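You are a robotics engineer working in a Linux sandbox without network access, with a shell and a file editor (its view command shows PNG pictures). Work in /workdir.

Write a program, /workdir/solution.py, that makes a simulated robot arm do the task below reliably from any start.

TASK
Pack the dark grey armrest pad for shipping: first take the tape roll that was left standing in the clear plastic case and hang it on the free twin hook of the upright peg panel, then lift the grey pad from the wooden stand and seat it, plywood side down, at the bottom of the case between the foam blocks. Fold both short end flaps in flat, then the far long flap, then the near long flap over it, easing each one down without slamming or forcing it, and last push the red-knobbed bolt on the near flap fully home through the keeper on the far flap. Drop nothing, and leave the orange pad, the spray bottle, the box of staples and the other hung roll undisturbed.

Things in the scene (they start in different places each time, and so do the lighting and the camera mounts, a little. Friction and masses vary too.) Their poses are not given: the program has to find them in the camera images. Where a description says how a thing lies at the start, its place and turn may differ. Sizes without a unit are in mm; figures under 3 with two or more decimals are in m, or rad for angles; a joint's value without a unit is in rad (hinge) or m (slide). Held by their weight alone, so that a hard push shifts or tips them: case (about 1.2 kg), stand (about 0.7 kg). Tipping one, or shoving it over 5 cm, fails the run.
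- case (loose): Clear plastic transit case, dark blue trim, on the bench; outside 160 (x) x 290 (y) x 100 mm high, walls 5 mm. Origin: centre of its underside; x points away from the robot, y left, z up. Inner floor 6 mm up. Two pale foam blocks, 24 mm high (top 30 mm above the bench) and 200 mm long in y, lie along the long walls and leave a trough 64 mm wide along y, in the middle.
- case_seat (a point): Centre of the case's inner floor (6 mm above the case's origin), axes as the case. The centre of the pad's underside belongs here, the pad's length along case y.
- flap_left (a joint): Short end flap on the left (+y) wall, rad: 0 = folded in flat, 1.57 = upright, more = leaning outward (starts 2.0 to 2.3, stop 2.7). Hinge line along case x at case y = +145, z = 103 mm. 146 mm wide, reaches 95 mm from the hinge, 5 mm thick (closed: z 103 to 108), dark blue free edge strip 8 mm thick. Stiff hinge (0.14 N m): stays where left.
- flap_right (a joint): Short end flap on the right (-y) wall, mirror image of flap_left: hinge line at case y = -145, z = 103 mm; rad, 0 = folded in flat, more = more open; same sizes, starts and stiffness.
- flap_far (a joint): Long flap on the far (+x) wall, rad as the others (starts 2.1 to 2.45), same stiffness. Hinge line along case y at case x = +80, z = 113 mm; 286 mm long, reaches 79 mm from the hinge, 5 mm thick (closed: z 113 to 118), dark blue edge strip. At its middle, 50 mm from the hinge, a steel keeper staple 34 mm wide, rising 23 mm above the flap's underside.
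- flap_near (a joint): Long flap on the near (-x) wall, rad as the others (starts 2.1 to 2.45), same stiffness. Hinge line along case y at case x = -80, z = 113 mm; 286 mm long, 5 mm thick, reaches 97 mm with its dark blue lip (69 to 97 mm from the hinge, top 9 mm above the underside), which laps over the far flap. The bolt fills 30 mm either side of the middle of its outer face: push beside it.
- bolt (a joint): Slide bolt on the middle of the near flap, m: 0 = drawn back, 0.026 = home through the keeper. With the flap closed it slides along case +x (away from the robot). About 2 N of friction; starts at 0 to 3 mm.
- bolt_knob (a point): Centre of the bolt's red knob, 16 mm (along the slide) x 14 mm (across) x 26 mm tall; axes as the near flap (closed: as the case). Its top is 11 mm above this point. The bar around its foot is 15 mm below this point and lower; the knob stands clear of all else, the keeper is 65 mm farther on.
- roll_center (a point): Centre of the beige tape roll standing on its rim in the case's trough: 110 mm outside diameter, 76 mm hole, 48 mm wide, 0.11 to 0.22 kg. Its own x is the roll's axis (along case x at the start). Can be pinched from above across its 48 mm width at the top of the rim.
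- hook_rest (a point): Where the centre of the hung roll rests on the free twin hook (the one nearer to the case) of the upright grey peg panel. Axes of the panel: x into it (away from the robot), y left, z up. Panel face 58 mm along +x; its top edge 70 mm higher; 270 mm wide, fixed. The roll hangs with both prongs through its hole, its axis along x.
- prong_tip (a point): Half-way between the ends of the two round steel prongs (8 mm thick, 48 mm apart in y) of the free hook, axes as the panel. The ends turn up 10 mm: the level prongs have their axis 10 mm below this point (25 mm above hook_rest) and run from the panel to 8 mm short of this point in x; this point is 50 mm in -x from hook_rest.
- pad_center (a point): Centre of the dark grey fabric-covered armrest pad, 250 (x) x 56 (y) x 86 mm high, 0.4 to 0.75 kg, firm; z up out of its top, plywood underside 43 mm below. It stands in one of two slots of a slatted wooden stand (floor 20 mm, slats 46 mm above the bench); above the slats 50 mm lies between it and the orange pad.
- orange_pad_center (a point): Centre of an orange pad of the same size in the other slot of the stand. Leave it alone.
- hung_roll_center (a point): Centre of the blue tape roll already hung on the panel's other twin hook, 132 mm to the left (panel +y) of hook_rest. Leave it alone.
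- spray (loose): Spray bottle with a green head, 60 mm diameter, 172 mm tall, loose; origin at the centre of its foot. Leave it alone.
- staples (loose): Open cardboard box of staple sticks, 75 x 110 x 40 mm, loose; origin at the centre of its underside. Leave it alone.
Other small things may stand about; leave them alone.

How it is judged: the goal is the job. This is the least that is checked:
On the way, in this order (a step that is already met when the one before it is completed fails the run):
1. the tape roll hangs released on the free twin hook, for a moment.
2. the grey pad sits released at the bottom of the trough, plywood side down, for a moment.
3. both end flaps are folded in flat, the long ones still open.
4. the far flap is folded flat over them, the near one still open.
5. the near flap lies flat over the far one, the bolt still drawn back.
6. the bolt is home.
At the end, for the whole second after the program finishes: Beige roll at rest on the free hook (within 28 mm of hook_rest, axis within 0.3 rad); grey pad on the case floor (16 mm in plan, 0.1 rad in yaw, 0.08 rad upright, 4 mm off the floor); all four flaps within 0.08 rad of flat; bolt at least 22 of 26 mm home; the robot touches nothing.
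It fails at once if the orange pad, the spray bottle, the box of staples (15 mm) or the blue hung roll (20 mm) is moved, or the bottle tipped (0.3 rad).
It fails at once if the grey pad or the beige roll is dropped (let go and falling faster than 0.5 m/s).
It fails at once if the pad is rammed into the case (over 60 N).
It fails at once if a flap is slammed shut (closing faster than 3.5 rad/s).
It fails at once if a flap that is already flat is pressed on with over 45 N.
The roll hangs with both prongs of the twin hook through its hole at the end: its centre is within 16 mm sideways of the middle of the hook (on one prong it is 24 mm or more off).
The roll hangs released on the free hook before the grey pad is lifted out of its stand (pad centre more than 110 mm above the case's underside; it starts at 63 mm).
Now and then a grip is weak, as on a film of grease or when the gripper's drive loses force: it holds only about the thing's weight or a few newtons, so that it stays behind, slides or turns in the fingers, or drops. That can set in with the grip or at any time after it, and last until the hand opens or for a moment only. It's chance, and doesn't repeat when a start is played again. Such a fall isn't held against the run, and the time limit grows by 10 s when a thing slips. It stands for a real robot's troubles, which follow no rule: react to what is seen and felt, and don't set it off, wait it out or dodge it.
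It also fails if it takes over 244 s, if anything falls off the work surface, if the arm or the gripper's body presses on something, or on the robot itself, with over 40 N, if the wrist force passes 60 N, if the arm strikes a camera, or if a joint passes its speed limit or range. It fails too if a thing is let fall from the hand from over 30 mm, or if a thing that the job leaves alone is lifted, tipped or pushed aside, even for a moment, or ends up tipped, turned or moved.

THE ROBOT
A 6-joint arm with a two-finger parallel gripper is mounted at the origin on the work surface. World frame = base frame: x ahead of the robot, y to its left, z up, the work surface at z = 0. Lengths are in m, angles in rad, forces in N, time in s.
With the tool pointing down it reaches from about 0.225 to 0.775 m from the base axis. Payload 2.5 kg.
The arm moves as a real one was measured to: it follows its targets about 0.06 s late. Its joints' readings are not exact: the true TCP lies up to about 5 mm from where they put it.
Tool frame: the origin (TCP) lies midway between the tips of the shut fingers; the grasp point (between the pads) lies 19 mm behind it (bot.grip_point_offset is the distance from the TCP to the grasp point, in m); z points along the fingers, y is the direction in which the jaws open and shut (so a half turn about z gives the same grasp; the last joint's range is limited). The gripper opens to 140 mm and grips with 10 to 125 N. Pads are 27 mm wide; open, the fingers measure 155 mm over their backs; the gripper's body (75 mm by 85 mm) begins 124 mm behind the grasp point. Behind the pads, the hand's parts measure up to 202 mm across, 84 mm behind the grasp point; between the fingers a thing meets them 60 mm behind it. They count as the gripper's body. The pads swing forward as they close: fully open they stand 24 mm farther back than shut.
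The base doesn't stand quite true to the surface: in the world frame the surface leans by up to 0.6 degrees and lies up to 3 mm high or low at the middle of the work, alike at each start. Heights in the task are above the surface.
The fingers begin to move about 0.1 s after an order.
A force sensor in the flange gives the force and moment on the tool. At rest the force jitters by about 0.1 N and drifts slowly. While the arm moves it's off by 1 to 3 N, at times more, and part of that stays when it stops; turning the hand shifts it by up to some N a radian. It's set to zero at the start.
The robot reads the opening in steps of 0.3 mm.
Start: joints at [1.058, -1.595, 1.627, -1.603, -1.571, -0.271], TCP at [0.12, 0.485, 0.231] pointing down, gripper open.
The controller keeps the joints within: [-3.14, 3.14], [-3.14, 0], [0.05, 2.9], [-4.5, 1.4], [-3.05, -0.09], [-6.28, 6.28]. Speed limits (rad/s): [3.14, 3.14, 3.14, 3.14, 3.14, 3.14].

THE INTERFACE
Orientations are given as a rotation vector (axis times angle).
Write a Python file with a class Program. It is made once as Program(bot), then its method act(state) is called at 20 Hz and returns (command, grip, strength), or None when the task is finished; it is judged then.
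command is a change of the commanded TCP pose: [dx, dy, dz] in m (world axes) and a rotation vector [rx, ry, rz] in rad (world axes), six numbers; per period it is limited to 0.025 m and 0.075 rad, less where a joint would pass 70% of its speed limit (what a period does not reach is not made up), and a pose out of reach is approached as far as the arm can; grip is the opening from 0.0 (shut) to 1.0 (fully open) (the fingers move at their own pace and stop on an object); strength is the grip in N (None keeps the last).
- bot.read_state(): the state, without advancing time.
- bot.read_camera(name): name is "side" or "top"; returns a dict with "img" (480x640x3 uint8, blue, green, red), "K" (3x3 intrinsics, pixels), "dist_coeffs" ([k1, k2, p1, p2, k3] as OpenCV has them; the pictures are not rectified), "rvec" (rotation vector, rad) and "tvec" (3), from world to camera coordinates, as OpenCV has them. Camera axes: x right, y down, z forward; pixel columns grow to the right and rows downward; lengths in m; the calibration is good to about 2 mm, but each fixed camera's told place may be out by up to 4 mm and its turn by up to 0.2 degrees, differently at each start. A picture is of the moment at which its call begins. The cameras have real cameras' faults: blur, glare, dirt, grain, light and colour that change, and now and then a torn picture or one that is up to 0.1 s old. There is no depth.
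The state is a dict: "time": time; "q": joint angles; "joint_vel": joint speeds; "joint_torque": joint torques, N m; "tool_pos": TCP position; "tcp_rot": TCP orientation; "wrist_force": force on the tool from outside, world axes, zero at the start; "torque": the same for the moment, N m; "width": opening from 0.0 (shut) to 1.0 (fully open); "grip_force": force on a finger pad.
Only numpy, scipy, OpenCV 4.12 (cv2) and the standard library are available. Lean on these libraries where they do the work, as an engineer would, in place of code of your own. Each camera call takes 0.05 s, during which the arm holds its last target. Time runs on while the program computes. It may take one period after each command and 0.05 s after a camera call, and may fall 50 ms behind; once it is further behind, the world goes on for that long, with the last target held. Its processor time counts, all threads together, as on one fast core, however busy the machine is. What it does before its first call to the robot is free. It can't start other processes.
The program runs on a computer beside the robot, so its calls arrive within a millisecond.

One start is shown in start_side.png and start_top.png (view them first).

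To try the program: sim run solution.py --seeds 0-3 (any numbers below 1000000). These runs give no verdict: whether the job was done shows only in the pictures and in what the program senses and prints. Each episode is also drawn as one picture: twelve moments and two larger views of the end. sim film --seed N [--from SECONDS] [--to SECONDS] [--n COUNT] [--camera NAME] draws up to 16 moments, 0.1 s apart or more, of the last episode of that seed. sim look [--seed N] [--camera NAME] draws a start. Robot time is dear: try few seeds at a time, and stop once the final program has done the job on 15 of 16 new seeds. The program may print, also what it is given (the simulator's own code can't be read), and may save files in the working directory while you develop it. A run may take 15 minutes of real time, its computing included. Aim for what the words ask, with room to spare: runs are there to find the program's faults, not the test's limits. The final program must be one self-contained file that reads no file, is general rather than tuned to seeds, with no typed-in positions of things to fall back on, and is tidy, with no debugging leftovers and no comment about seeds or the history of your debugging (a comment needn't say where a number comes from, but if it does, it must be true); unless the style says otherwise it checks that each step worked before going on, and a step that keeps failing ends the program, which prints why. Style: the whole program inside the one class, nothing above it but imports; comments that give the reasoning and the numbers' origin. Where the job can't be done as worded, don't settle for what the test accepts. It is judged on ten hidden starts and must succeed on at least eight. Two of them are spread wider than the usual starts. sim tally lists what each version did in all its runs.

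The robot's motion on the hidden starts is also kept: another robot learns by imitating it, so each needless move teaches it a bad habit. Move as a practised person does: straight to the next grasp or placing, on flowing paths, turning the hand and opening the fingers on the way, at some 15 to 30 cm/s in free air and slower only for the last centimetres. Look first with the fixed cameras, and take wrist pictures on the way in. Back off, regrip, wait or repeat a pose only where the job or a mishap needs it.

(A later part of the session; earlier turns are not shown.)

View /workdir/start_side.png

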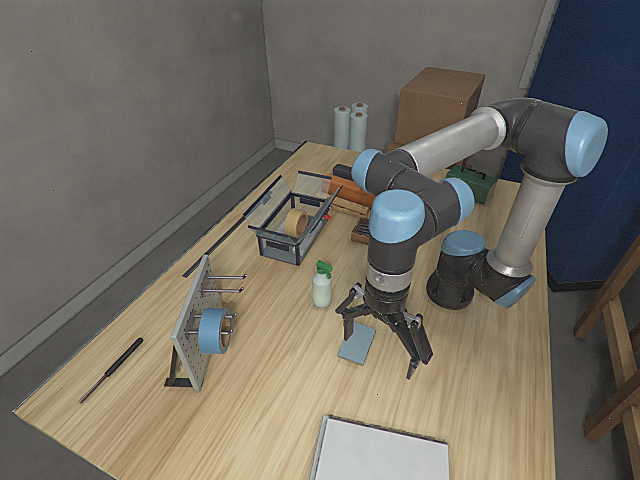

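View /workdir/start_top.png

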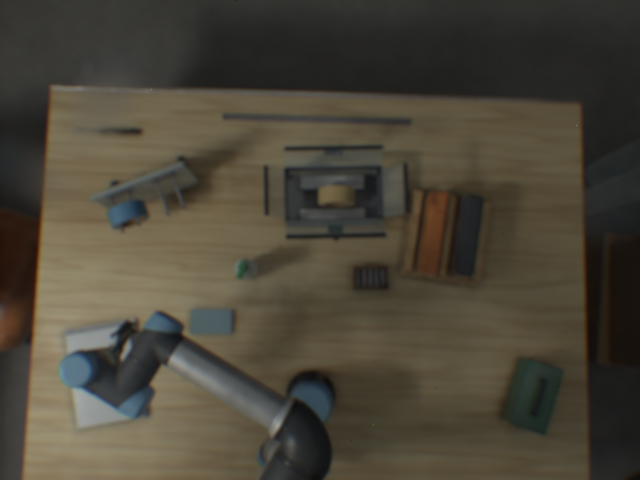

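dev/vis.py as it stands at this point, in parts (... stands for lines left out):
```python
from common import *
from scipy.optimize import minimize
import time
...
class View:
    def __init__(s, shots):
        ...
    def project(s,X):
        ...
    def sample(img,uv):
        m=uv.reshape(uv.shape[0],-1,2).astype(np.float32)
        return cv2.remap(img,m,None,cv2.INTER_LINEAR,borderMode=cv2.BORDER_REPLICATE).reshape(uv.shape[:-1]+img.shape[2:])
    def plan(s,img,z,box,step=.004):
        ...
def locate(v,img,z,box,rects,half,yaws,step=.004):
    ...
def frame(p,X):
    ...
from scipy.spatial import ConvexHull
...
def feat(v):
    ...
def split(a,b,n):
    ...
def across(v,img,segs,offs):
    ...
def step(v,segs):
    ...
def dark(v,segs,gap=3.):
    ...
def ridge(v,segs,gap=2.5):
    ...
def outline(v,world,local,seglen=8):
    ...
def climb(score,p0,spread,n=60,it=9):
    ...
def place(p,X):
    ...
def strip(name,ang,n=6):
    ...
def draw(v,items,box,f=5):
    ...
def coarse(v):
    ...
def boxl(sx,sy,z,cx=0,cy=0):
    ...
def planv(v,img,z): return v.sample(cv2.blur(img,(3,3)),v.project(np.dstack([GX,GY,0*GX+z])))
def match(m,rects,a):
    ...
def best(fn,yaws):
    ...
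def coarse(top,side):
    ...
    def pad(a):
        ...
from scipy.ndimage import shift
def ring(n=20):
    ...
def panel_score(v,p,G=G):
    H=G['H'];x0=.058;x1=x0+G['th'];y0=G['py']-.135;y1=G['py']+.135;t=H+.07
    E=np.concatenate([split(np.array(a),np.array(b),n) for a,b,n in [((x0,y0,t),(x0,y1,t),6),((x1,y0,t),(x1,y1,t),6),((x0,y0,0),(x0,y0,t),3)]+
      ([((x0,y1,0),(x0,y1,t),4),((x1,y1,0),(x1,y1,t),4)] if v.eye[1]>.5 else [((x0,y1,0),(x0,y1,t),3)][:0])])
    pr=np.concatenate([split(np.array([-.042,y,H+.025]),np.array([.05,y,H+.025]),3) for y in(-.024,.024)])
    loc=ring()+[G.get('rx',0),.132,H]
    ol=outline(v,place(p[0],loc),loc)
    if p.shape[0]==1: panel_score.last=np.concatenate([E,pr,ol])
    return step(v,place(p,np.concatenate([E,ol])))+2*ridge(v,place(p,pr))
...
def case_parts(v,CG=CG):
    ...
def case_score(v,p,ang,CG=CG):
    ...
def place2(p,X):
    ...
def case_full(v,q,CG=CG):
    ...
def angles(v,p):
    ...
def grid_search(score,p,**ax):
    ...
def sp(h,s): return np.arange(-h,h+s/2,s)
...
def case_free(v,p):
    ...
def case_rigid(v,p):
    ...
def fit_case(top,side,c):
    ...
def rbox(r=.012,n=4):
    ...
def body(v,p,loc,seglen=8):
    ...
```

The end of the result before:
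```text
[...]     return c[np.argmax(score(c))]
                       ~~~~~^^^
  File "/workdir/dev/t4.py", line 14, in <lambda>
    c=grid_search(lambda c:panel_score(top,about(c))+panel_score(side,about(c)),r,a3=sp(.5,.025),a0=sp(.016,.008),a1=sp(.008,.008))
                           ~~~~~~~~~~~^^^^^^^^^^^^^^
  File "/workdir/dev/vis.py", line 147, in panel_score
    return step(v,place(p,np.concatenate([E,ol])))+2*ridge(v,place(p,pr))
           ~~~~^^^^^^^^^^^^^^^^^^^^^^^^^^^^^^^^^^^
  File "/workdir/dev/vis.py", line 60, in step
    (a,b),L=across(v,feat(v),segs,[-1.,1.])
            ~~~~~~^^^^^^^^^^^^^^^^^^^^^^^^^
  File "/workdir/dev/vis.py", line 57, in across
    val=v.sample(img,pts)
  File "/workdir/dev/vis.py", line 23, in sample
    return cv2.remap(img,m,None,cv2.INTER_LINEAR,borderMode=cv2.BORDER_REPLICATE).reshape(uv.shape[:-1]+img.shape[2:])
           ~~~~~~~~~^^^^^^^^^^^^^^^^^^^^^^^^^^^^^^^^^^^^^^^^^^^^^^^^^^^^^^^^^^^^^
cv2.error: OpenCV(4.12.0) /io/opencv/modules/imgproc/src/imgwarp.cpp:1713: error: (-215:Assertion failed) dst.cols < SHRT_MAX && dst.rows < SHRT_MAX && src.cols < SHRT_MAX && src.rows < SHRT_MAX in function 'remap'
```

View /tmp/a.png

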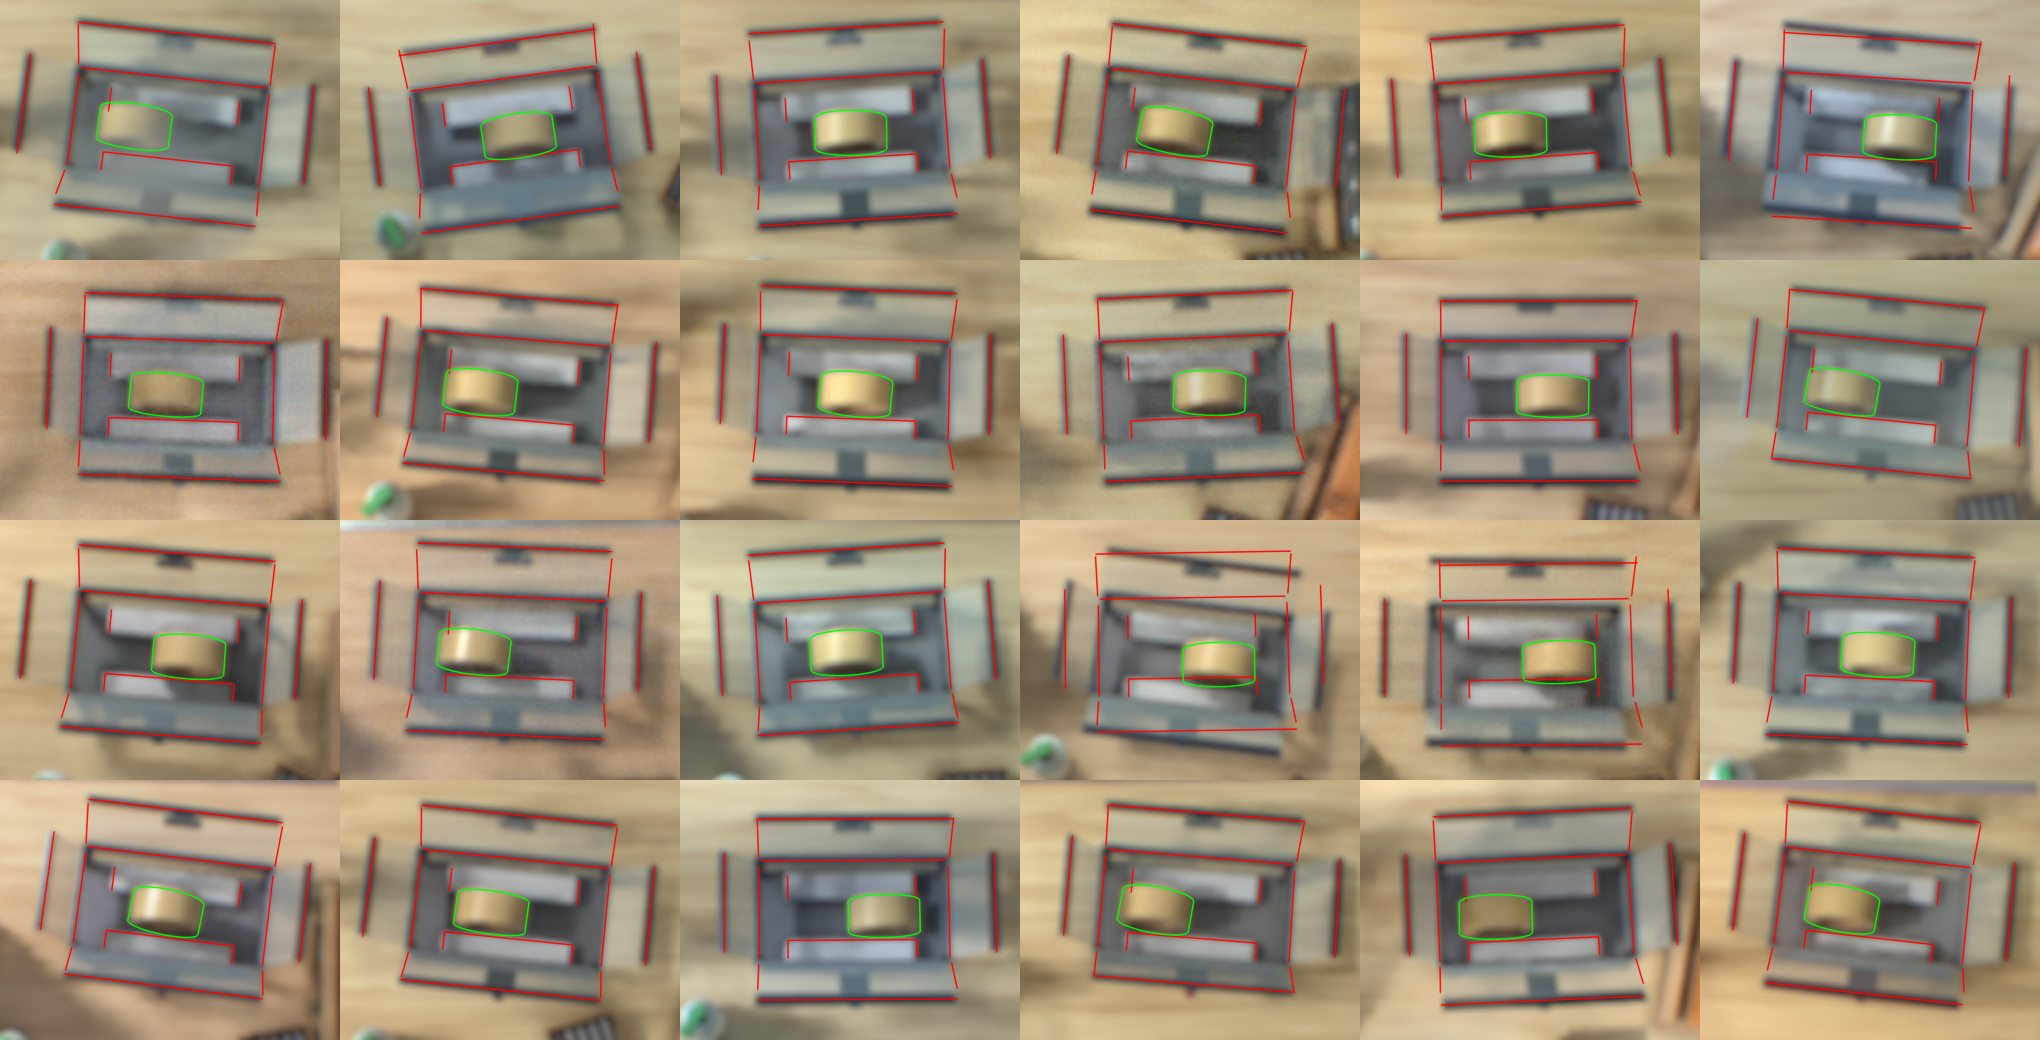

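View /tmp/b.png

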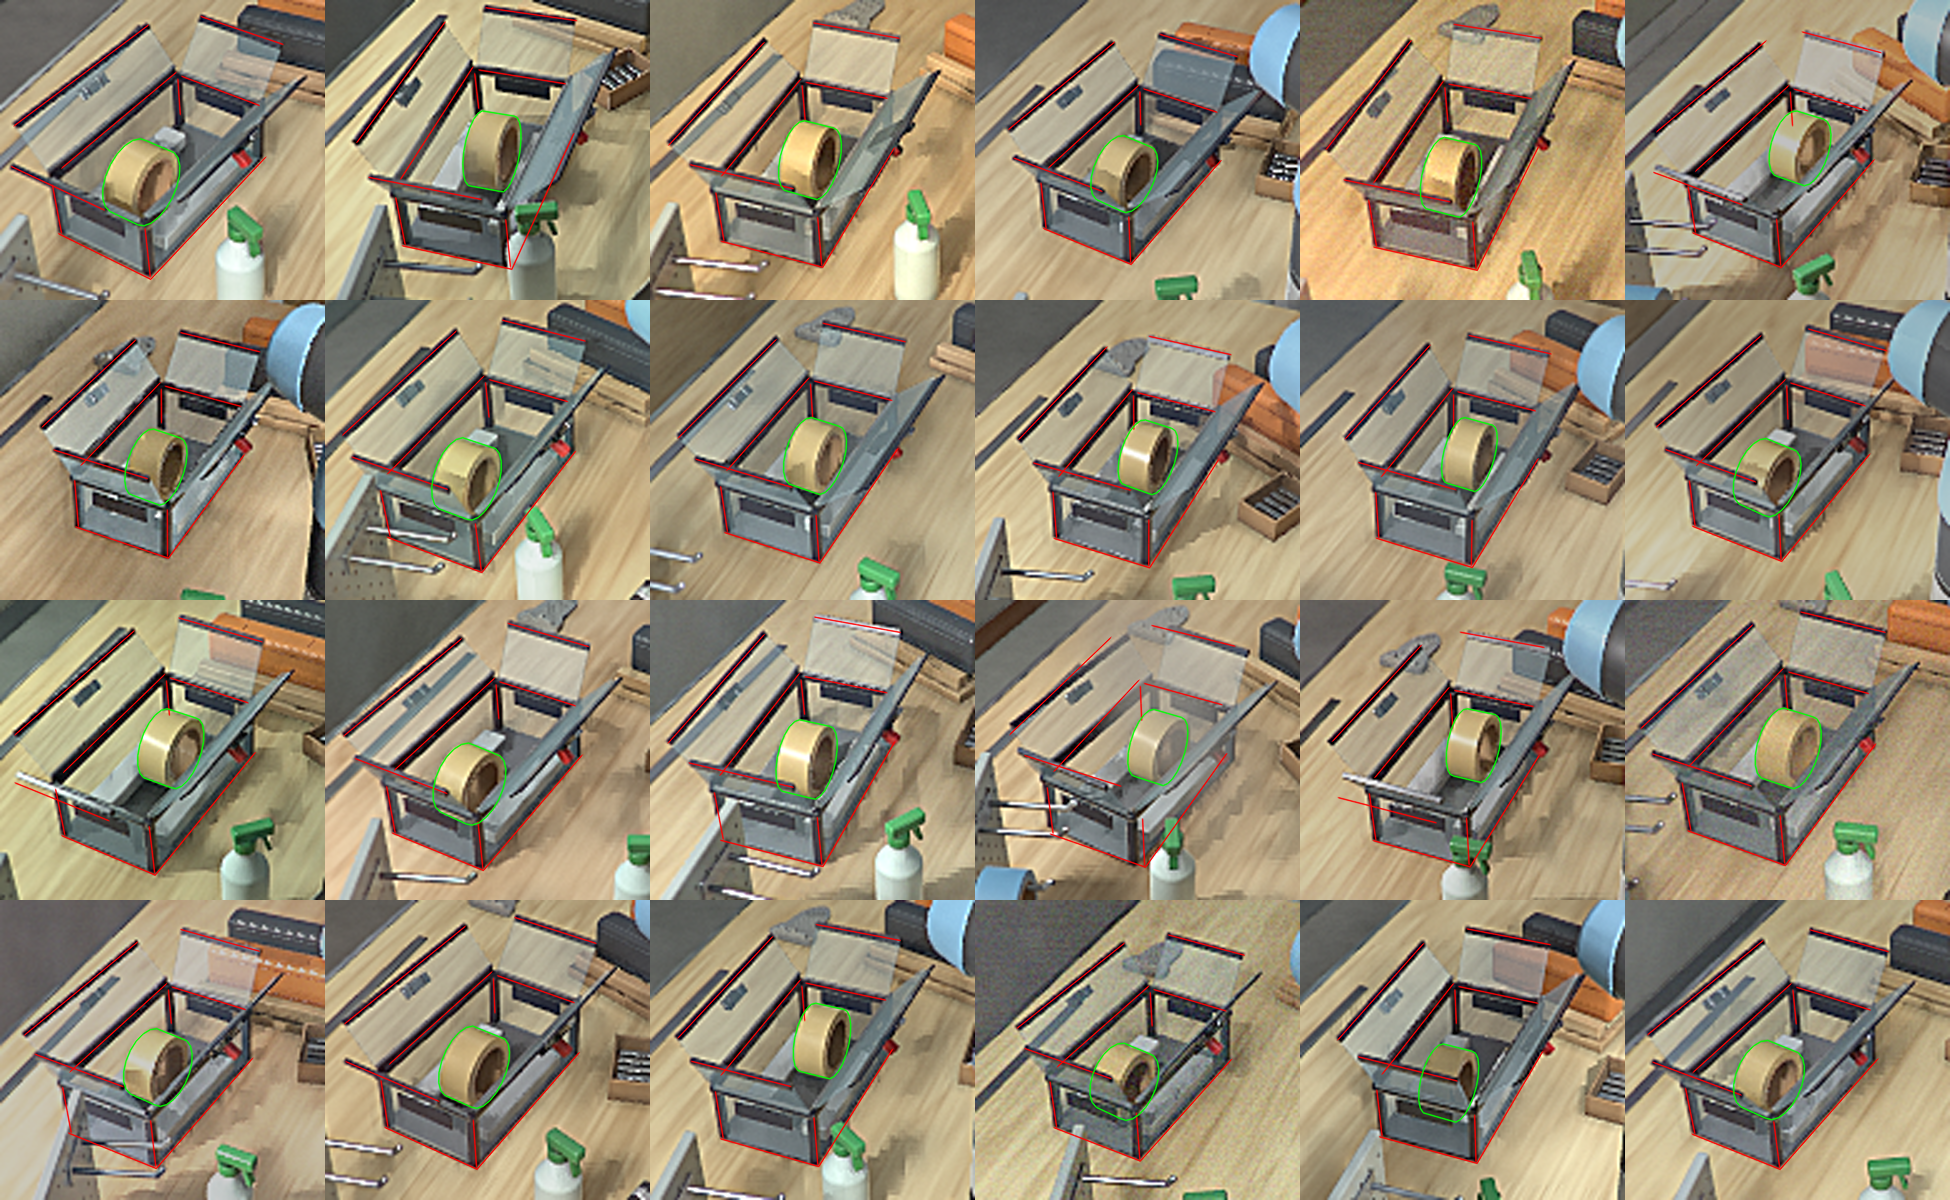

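```bash
cd /workdir/dev; python3 - <<'E'
s=open('vis.py').read()
s=s.replace("""        m=uv.reshape(uv.shape[0],-1,2).astype(np.float32)
        return cv2.remap(img,m,None,cv2.INTER_LINEAR,borderMode=cv2.BORDER_REPLICATE).reshape(uv.shape[:-1]+img.shape[2:])""",
"""        n=uv.size//2; m=np.zeros((n//1024+1,1024,2),np.float32); m.reshape(-1,2)[:n]=uv.reshape(-1,2)
        return cv2.remap(img,m,None,cv2.INTER_LINEAR,borderMode=cv2.BORDER_REPLICATE).reshape(m.size//2,-1)[:n].reshape(uv.shape[:-1]+img.shape[2:])""")
s=s.replace("ol=outline(v,place(p[0],loc),loc)\n    if p.shape","ol=outline(v,place(p.mean(0),loc),loc)\n    if p.shape")
open('vis.py','w').write(s)
E
OMP_NUM_THREADS=1 python3 t4.py
```

View /tmp/a.png

View /tmp/b.png

```text
0 [0.51  0.457 0.    0.095] [-3. -7.  0.  7.] [-8.  5.]
1 [0.451 0.43  0.    0.271] [  5. -15.   0.  -5.] [ -1. -11.]
2 [0.513 0.387 0.    0.264] [ 6. -4.  0.  2.] [2. 3.]
3 [0.404 0.428 0.    0.14 ] [ 2. -2.  0.  6.] [1. 9.]
4 [0.478 0.441 0.    0.202] [ 5. -1.  0. 14.] [ 2. 12.]
5 [0.557 0.268 0.    0.263] [ 6. -6.  0.  4.] [-1.  9.]
6 [0.484 0.392 0.    0.349] [10. -2.  0.  5.] [ 3. -0.]
7 [0.503 0.326 0.    0.183] [ 7. -4.  0. -3.] [3. 6.]
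8 [0.604 0.354 0.    0.119] [  4. -10.   0.   9.] [-1. -2.]
9 [0.499 0.309 0.    0.309] [-3.  1.  0. 11.] [-7. 17.]
10 [0.526 0.409 0.    0.23 ] [ 2. -1.  0.  5.] [-1. 14.]
12 [0.478 0.491 0.    0.266] [ 3. -4.  0.  5.] [2. 3.]
13 [0.497 0.392 0.    0.342] [-1. -6.  0.  2.] [-7.  2.]
14 [0.468 0.371 0.    0.116] [ 8. -9.  0.  3.] [ 5. -0.]
15 [0.575 0.279 0.    0.349] [ 5. -8.  0.  4.] [-9.  3.]
16 [0.538 0.373 0.    0.31 ] [11. -5.  0.  0.] [-0. 19.]
17 [0.612 0.332 0.    0.275] [ 17. -15.   0.   5.] [ 9. -6.]
18 [0.493 0.29  0.    0.317] [ 3. -3.  0.  3.] [-2.  7.]
19 [0.536 0.384 0.    0.233] [ 10. -11.   0.  -0.] [ 6. -3.]
20 [0.446 0.363 0.    0.179] [ 9. -4.  0.  3.] [6. 5.]
21 [0.443 0.301 0.    0.297] [ -6. -12.   0.   4.] [-11.   2.]
22 [0.42  0.331 0.    0.111] [ 2. -8.  0.  4.] [-2.  2.]
23 [0.451 0.387 0.    0.201] [-1. -3.  0.  8.] [-3. 11.]
H 0 [0.15  0.154 0.158 0.162 0.166 0.17  0.174 0.178 0.182] [236.1 236.9 237.8 238.5 239.1 239.7 240.2 240.7 241.1]
H 1 [0.15  0.154 0.158 0.162 0.166 0.17  0.174 0.178 0.182] [409.1 421.  433.2 444.1 453.2 459.1 461.8 461.7 458. ]
th 0 [0.008 0.01  0.012 0.014 0.016 0.018] [231.1 235.9 238.9 240.  239.2 236.4]
th 1 [0.008 0.01  0.012 0.014 0.016 0.018] [415.4 438.5 451.2 450.3 436.3 411.4]
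py 0 [0.056 0.06  0.064 0.068 0.072 0.076] [239.  239.5 239.3 238.4 237.3 236.4]
py 1 [0.056 0.06  0.064 0.068 0.072 0.076] [410.2 413.4 440.3 455.  443.8 429.6]
rx 0 [-0.009 -0.006 -0.003  0.     0.003  0.006  0.009] [223.1 230.4 236.  239.  239.2 236.6 231.7]
rx 1 [-0.009 -0.006 -0.003  0.     0.003  0.006  0.009] [406.2 427.1 450.  451.2 434.1 415.8 409.9]
```

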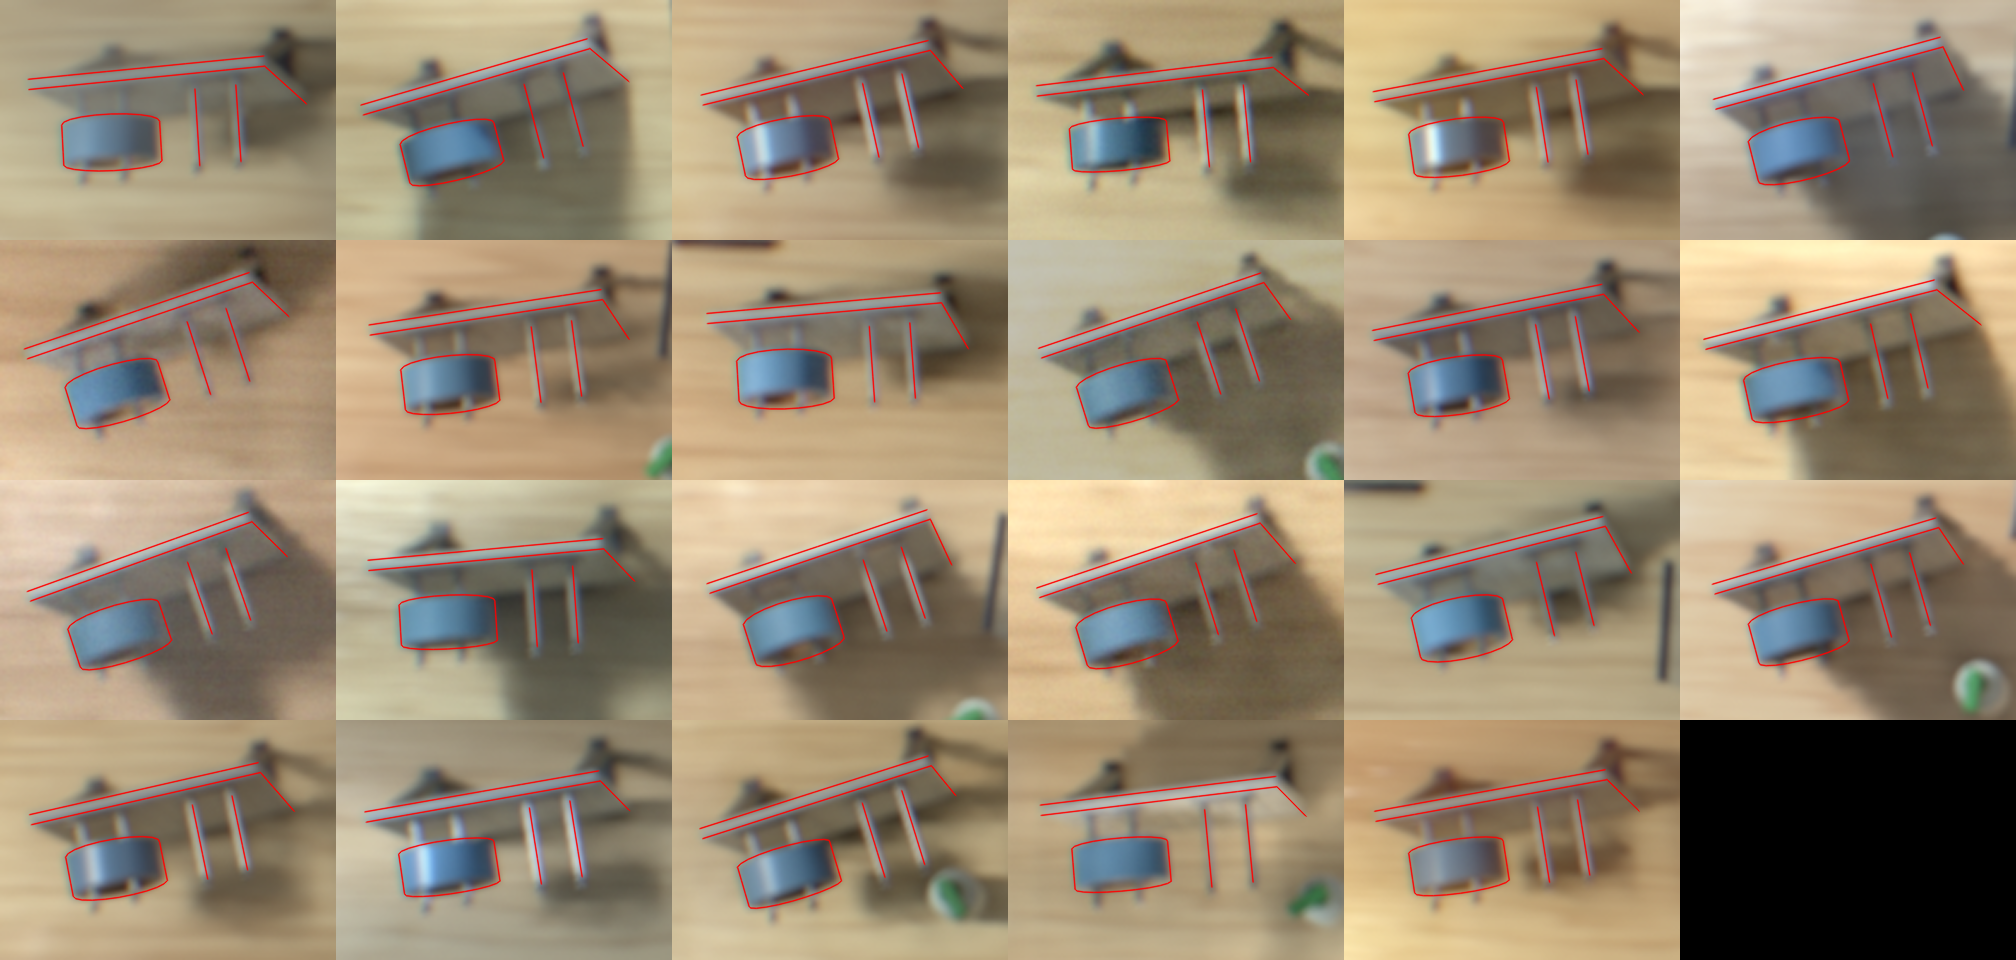

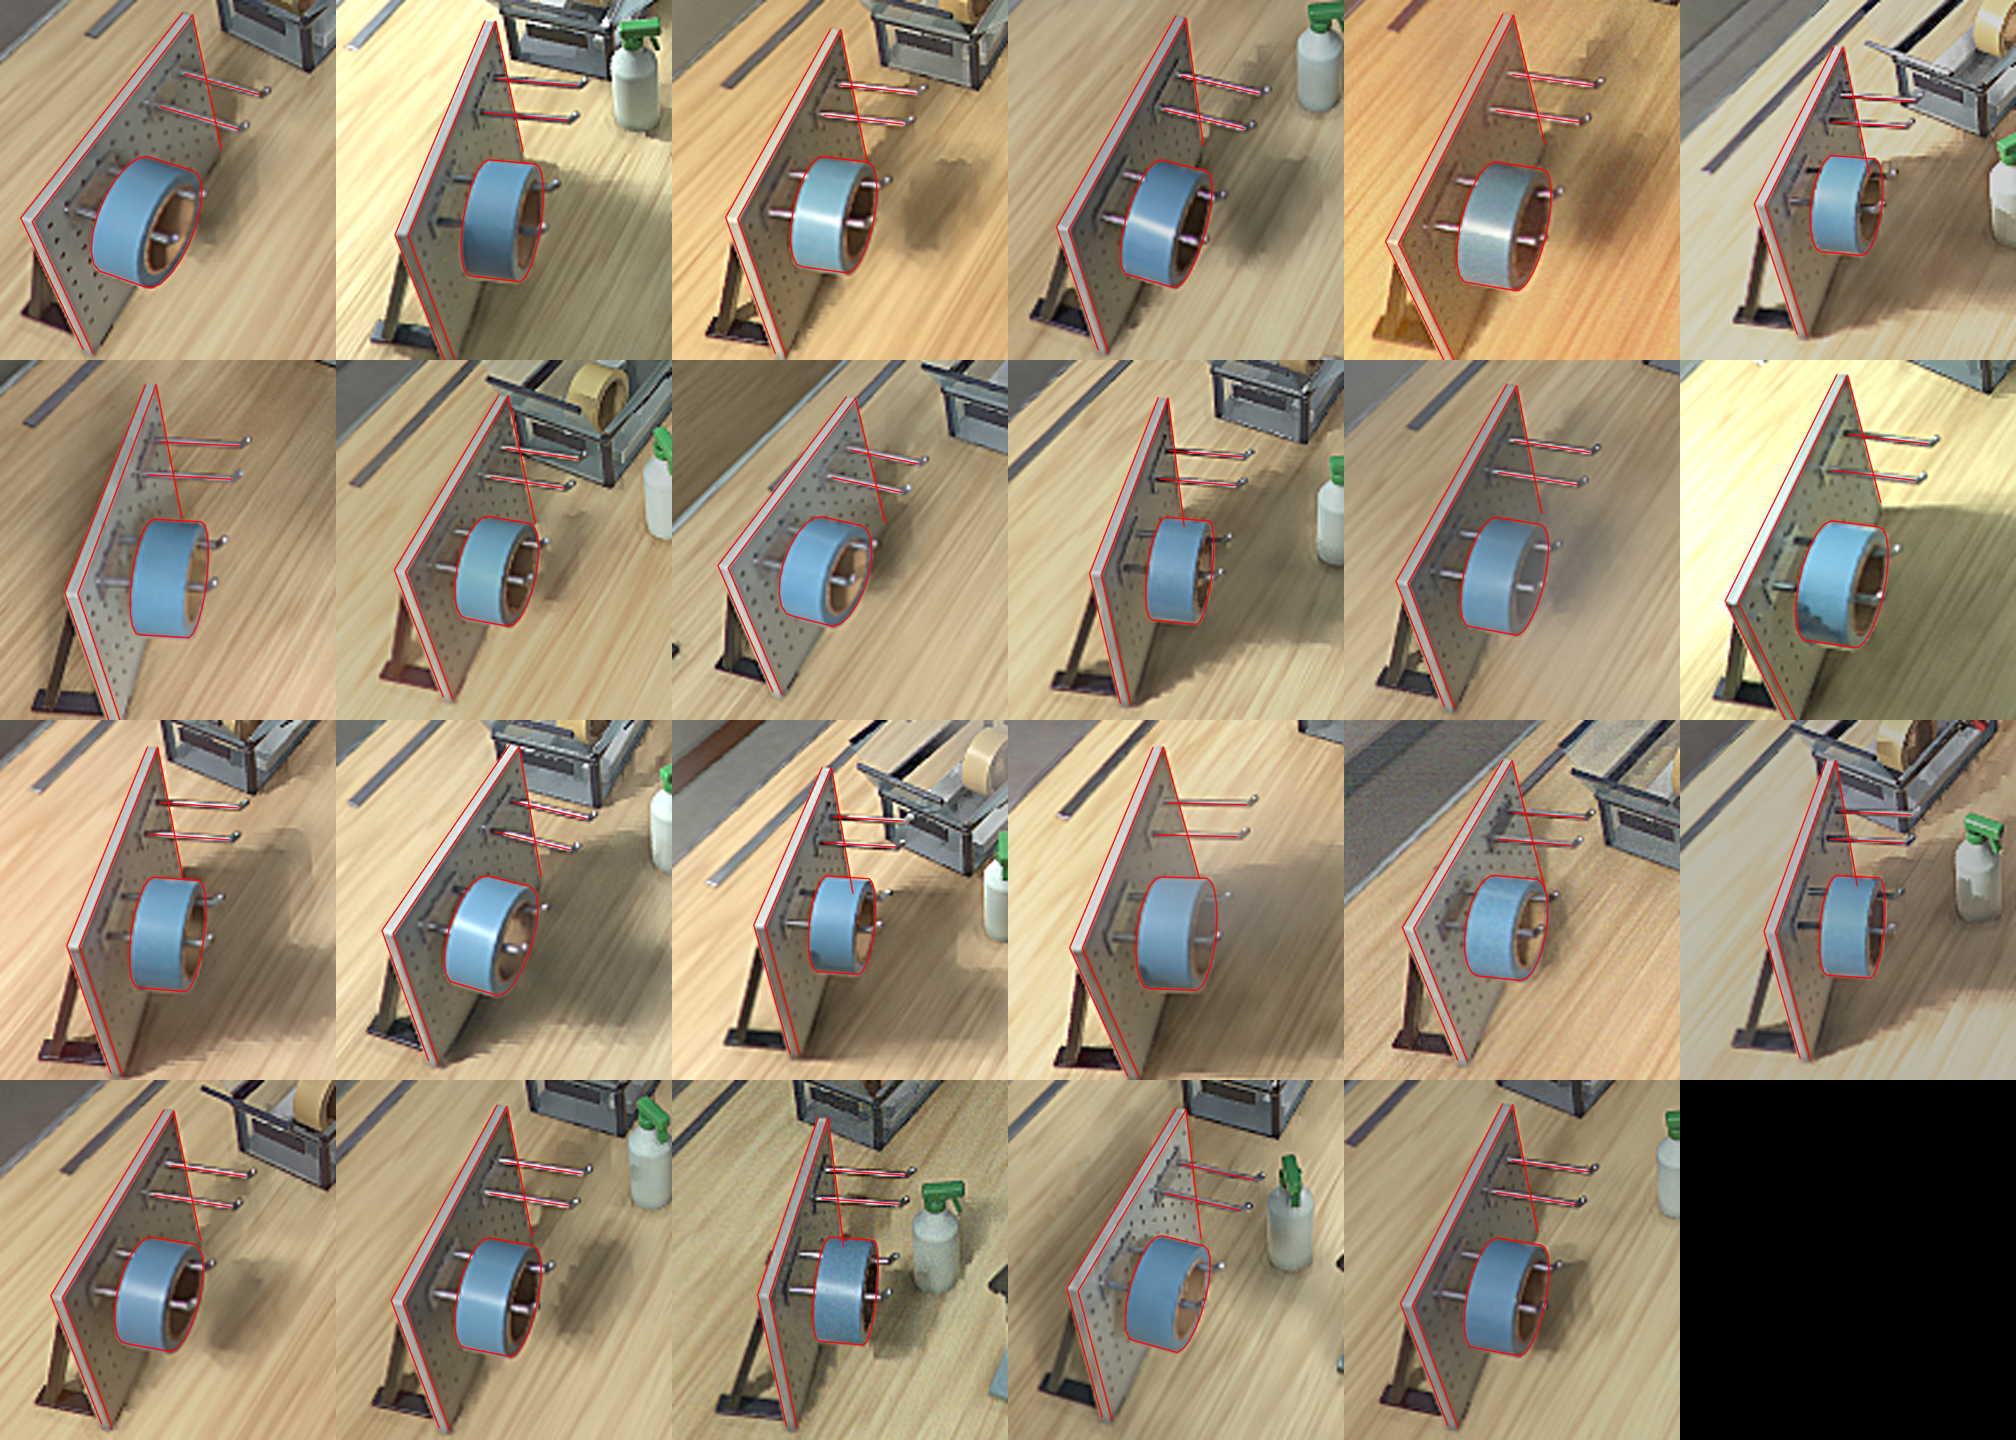

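```bash
cd /workdir/dev; cat > t5.py <<'E'
from vis import *
np.set_printoptions(suppress=True,linewidth=200)
R=pickle.load(open('coarse.pkl','rb'));G['H']=.171
A=[];B=[]
def loc(p,X): return frame([0,0,-p[3]],np.asarray(X)-[p[0],p[1],0])
for i in range(24):
    d=load(i);top=View(d['top']);side=View(d['side'])
    r=R[i]['r'] if i!=11 else np.array([.53,.5,0,.3])
    def about(c): 
        p=c.copy();p[:,0]+=.132*np.sin(c[:,3]);p[:,1]-=.132*np.cos(c[:,3]);return p
    c=grid_search(lambda c:panel_score(top,about(c))+panel_score(side,about(c)),r,a3=sp(.3,.025),a0=sp(.016,.008),a1=sp(.008,.008))
    p,_=climb(lambda p:panel_score(top,p),about(c[None])[0],[.004,.004,0,.015])
    gr=-top.red*2-top.blue
    m,xs,ys=top.plan(gr,.16,(.25,.7,0,.45),.002);k=np.unravel_index(cv2.blur(m,(7,7)).argmax(),m.shape)
    X,Y=np.meshgrid(xs,ys,indexing='ij');mk=(m>.5*m[k])&(np.hypot(X-xs[k[0]],Y-ys[k[1]])<.05)
    pts=np.c_[X[mk],Y[mk],0*X[mk]];l=loc(p,pts);lc=loc(R[i]['c'],pts)
    g=R[i]['g']+[0,0,.063,0]
    o=[]
    def both(q,s): return body(top,q,rbox())+body(top,q,rbox()+[0,s*.106,0])
    s=max((-1,1),key=lambda s:-top.sample(top.blue,top.project(place(g,[[0,s*.106,.03]])))[0])
    g=grid_search(lambda q:both(q,s),g,a0=sp(.012,.004),a1=sp(.012,.004),a3=sp(.06,.02))
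    g,_=climb(lambda q:both(q,s),g,[.002,.002,0,.01])
    g1,_=climb(lambda q:body(top,q,rbox()),g,[.002,.002,0,.01]);ol=body.last
    g2,_=climb(lambda q:body(top,q,rbox()+[0,s*.106,0]),g,[.002,.002,0,.01]);ol2=body.last
    A.append(draw(top,[(place(g1,ol),(0,255,0)),(place(g2,ol2),(0,255,0))],(*(top.project(place(g,[0,s*.053,0]))-[55,55]).astype(int),110,110),3))
    corners=loc(R[i]['c'],place(g1,[[.125,.028,0],[-.125,.028,0]]))
    print(i,'bottle/panel',(l.mean(0)[:2]*1000).round(),(l.max(0)[:2]*1000).round(),'b/case',(lc.mean(0)[:2]*1000).round(),'hook/case',(loc(R[i]['c'],place(p,[[0,0,0],[.058,-.069,0]]))[:,:2]*1000).round().ravel(),'pad/case',(corners[:,:2]*1000).round().ravel(),'rflap',R[i]['c'][5].round(2),s,'d',((g2-g1)*1000).round(1))
cv2.imwrite('/tmp/a.png',grid(A,6))
E
OMP_NUM_THREADS=1 python3 t5.py
```

View /tmp/a.png

```text
0 bottle/panel [-126. -211.] [-108. -195.] b/case [-217.  134.] hook/case [-137.  366.  -66.  311.] pad/case [  91. -312. -157. -349.] rflap 2.25 -1 d [  3.9 -11.4   0.   -7.7]
1 bottle/panel [ -89. -154.] [ -67. -143.] b/case [-139.  184.] hook/case [-75. 349.  -7. 290.] pad/case [  89. -451. -151. -380.] rflap 2.17 -1 d [ 2.7 -6.4  0.  30.1]
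2 bottle/panel [-193. -196.] [-179. -171.] b/case [-222.  155.] hook/case [-67. 382.   3. 325.] pad/case [-117. -491. -346. -391.] rflap 2.1 1 d [-6.9  2.3  0.  -6.4]
3 bottle/panel [ -70. -200.] [ -51. -188.] b/case [-236.  293.] hook/case [-216.  503. -143.  450.] pad/case [  93. -209. -155. -242.] rflap 2.24 -1 d [ 4.2 -3.1  0.  11.7]
4 bottle/panel [-154. -197.] [-142. -175.] b/case [-200.  274.] hook/case [-70. 487.  -5. 426.] pad/case [ -67. -376. -313. -331.] rflap 2.04 -1 d [1.5 2.8 0.  6.1]
5 bottle/panel [-174.   -4.] [-154.   14.] b/case [-205.  283.] hook/case [-42. 344.  35. 298.] pad/case [  -0. -426. -231. -329.] rflap 1.98 1 d [ 8.6 -3.7  0.  -8.3]
6 bottle/panel [-201. -121.] [-181. -111.] b/case [-220.  346.] hook/case [-78. 532.   1. 489.] pad/case [  24. -282. -225. -298.] rflap 2.3 -1 d [ 2.7  5.6  0.  -6.9]
7 bottle/panel [-126. -107.] [-109.  -85.] b/case [-190.  173.] hook/case [-93. 308. -21. 255.] pad/case [  86. -344. -157. -286.] rflap 2.21 -1 d [ -6.5  -6.2   0.  -14. ]
8 bottle/panel [-238.  -99.] [-218.  -87.] b/case [-225.  271.] hook/case [ -2. 401.  64. 340.] pad/case [ -58. -436. -303. -383.] rflap 2.08 -1 d [ 7.3  2.9  0.  -9.7]
9 bottle/panel [-167.  -67.] [-146.  -56.] b/case [-212.  312.] hook/case [-71. 425.   5. 375.] pad/case [ -72. -345. -302. -249.] rflap 2.13 1 d [  4.5  -0.6   0.  -13.4]
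10 bottle/panel [-169. -175.] [-149. -166.] b/case [-135.  321.] hook/case [ -4. 527.  67. 471.] pad/case [  20. -441. -215. -357.] rflap 2.14 1 d [-6.1  1.4  0.  -2.2]
11 bottle/panel [-229.  -84.] [-214.  -61.] b/case [-248.  291.] hook/case [-62. 449.  16. 404.] pad/case [ 123. -368. -124. -402.] rflap 2.32 1 d [ 5.6  3.8  0.  -5.3]
12 bottle/panel [-180. -215.] [-160. -201.] b/case [-234.  149.] hook/case [-137.  412.  -59.  366.] pad/case [  89. -391. -161. -405.] rflap 1.99 1 d [  3.9  -1.6   0.  -25.8]
13 bottle/panel [-238. -138.] [-215. -127.] b/case [-328.  139.] hook/case [-162.  358.  -82.  317.] pad/case [ -61. -359. -310. -340.] rflap 2.01 -1 d [ 9.6 -2.2  0.  19. ]
14 bottle/panel [-104. -167.] [ -88. -148.] b/case [-216.  186.] hook/case [-117.  356.  -57.  289.] pad/case [  69. -418. -162. -322.] rflap 2.2 -1 d [ -0.8   0.7   0.  -23.2]
15 bottle/panel [-169.  -27.] [-159.   -3.] b/case [-164.  229.] hook/case [-12. 308.  65. 260.] pad/case [ -54. -380. -280. -275.] rflap 1.96 -1 d [  8.2 -13.2   0.   11.4]
16 bottle/panel [-194. -176.] [-174. -165.] b/case [-144.  288.] hook/case [-16. 516.  61. 469.] pad/case [  29. -301. -215. -243.] rflap 1.98 -1 d [-7.8 -0.5  0.  11.8]
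17 bottle/panel [-256.  -40.] [-234.  -32.] b/case [-210.  195.] hook/case [ 21. 311.  98. 263.] pad/case [  21. -477. -229. -482.] rflap 2.15 1 d [-10.7  -3.1   0.   -8.5]
18 bottle/panel [-127.  -48.] [-104.  -32.] b/case [-258.  214.] hook/case [-162.  309.  -81.  270.] pad/case [  97. -369. -151. -398.] rflap 2.03 1 d [-6.1  1.8  0.  -8.3]
19 bottle/panel [-219. -111.] [-200.  -94.] b/case [-235.  182.] hook/case [-64. 358.  13. 311.] pad/case [  20. -352. -223. -294.] rflap 2.21 -1 d [  3.5  -8.6   0.  -12.2]
20 bottle/panel [ -85. -174.] [ -67. -155.] b/case [-167.  234.] hook/case [-113.  420.  -44.  362.] pad/case [  44. -395. -199. -336.] rflap 2.19 -1 d [ 1.4 -2.8  0.  -0.2]
21 bottle/panel [-84. -40.] [-63. -30.] b/case [-285.  314.] hook/case [-224.  383. -143.  342.] pad/case [ -86. -392. -325. -317.] rflap 2.15 -1 d [ -3.3   6.2   0.  -20.1]
22 bottle/panel [-65. -83.] [-52. -60.] b/case [-181.  344.] hook/case [-122.  432.  -59.  367.] pad/case [  51. -379. -193. -323.] rflap 2.09 1 d [-8.6 -3.6  0.   3.2]
23 bottle/panel [-123. -164.] [-103. -153.] b/case [-296.  214.] hook/case [-225.  406. -149.  357.] pad/case [   9. -344. -241. -334.] rflap 2.16 -1 d [ 10.6 -12.4   0.    4.3]
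```

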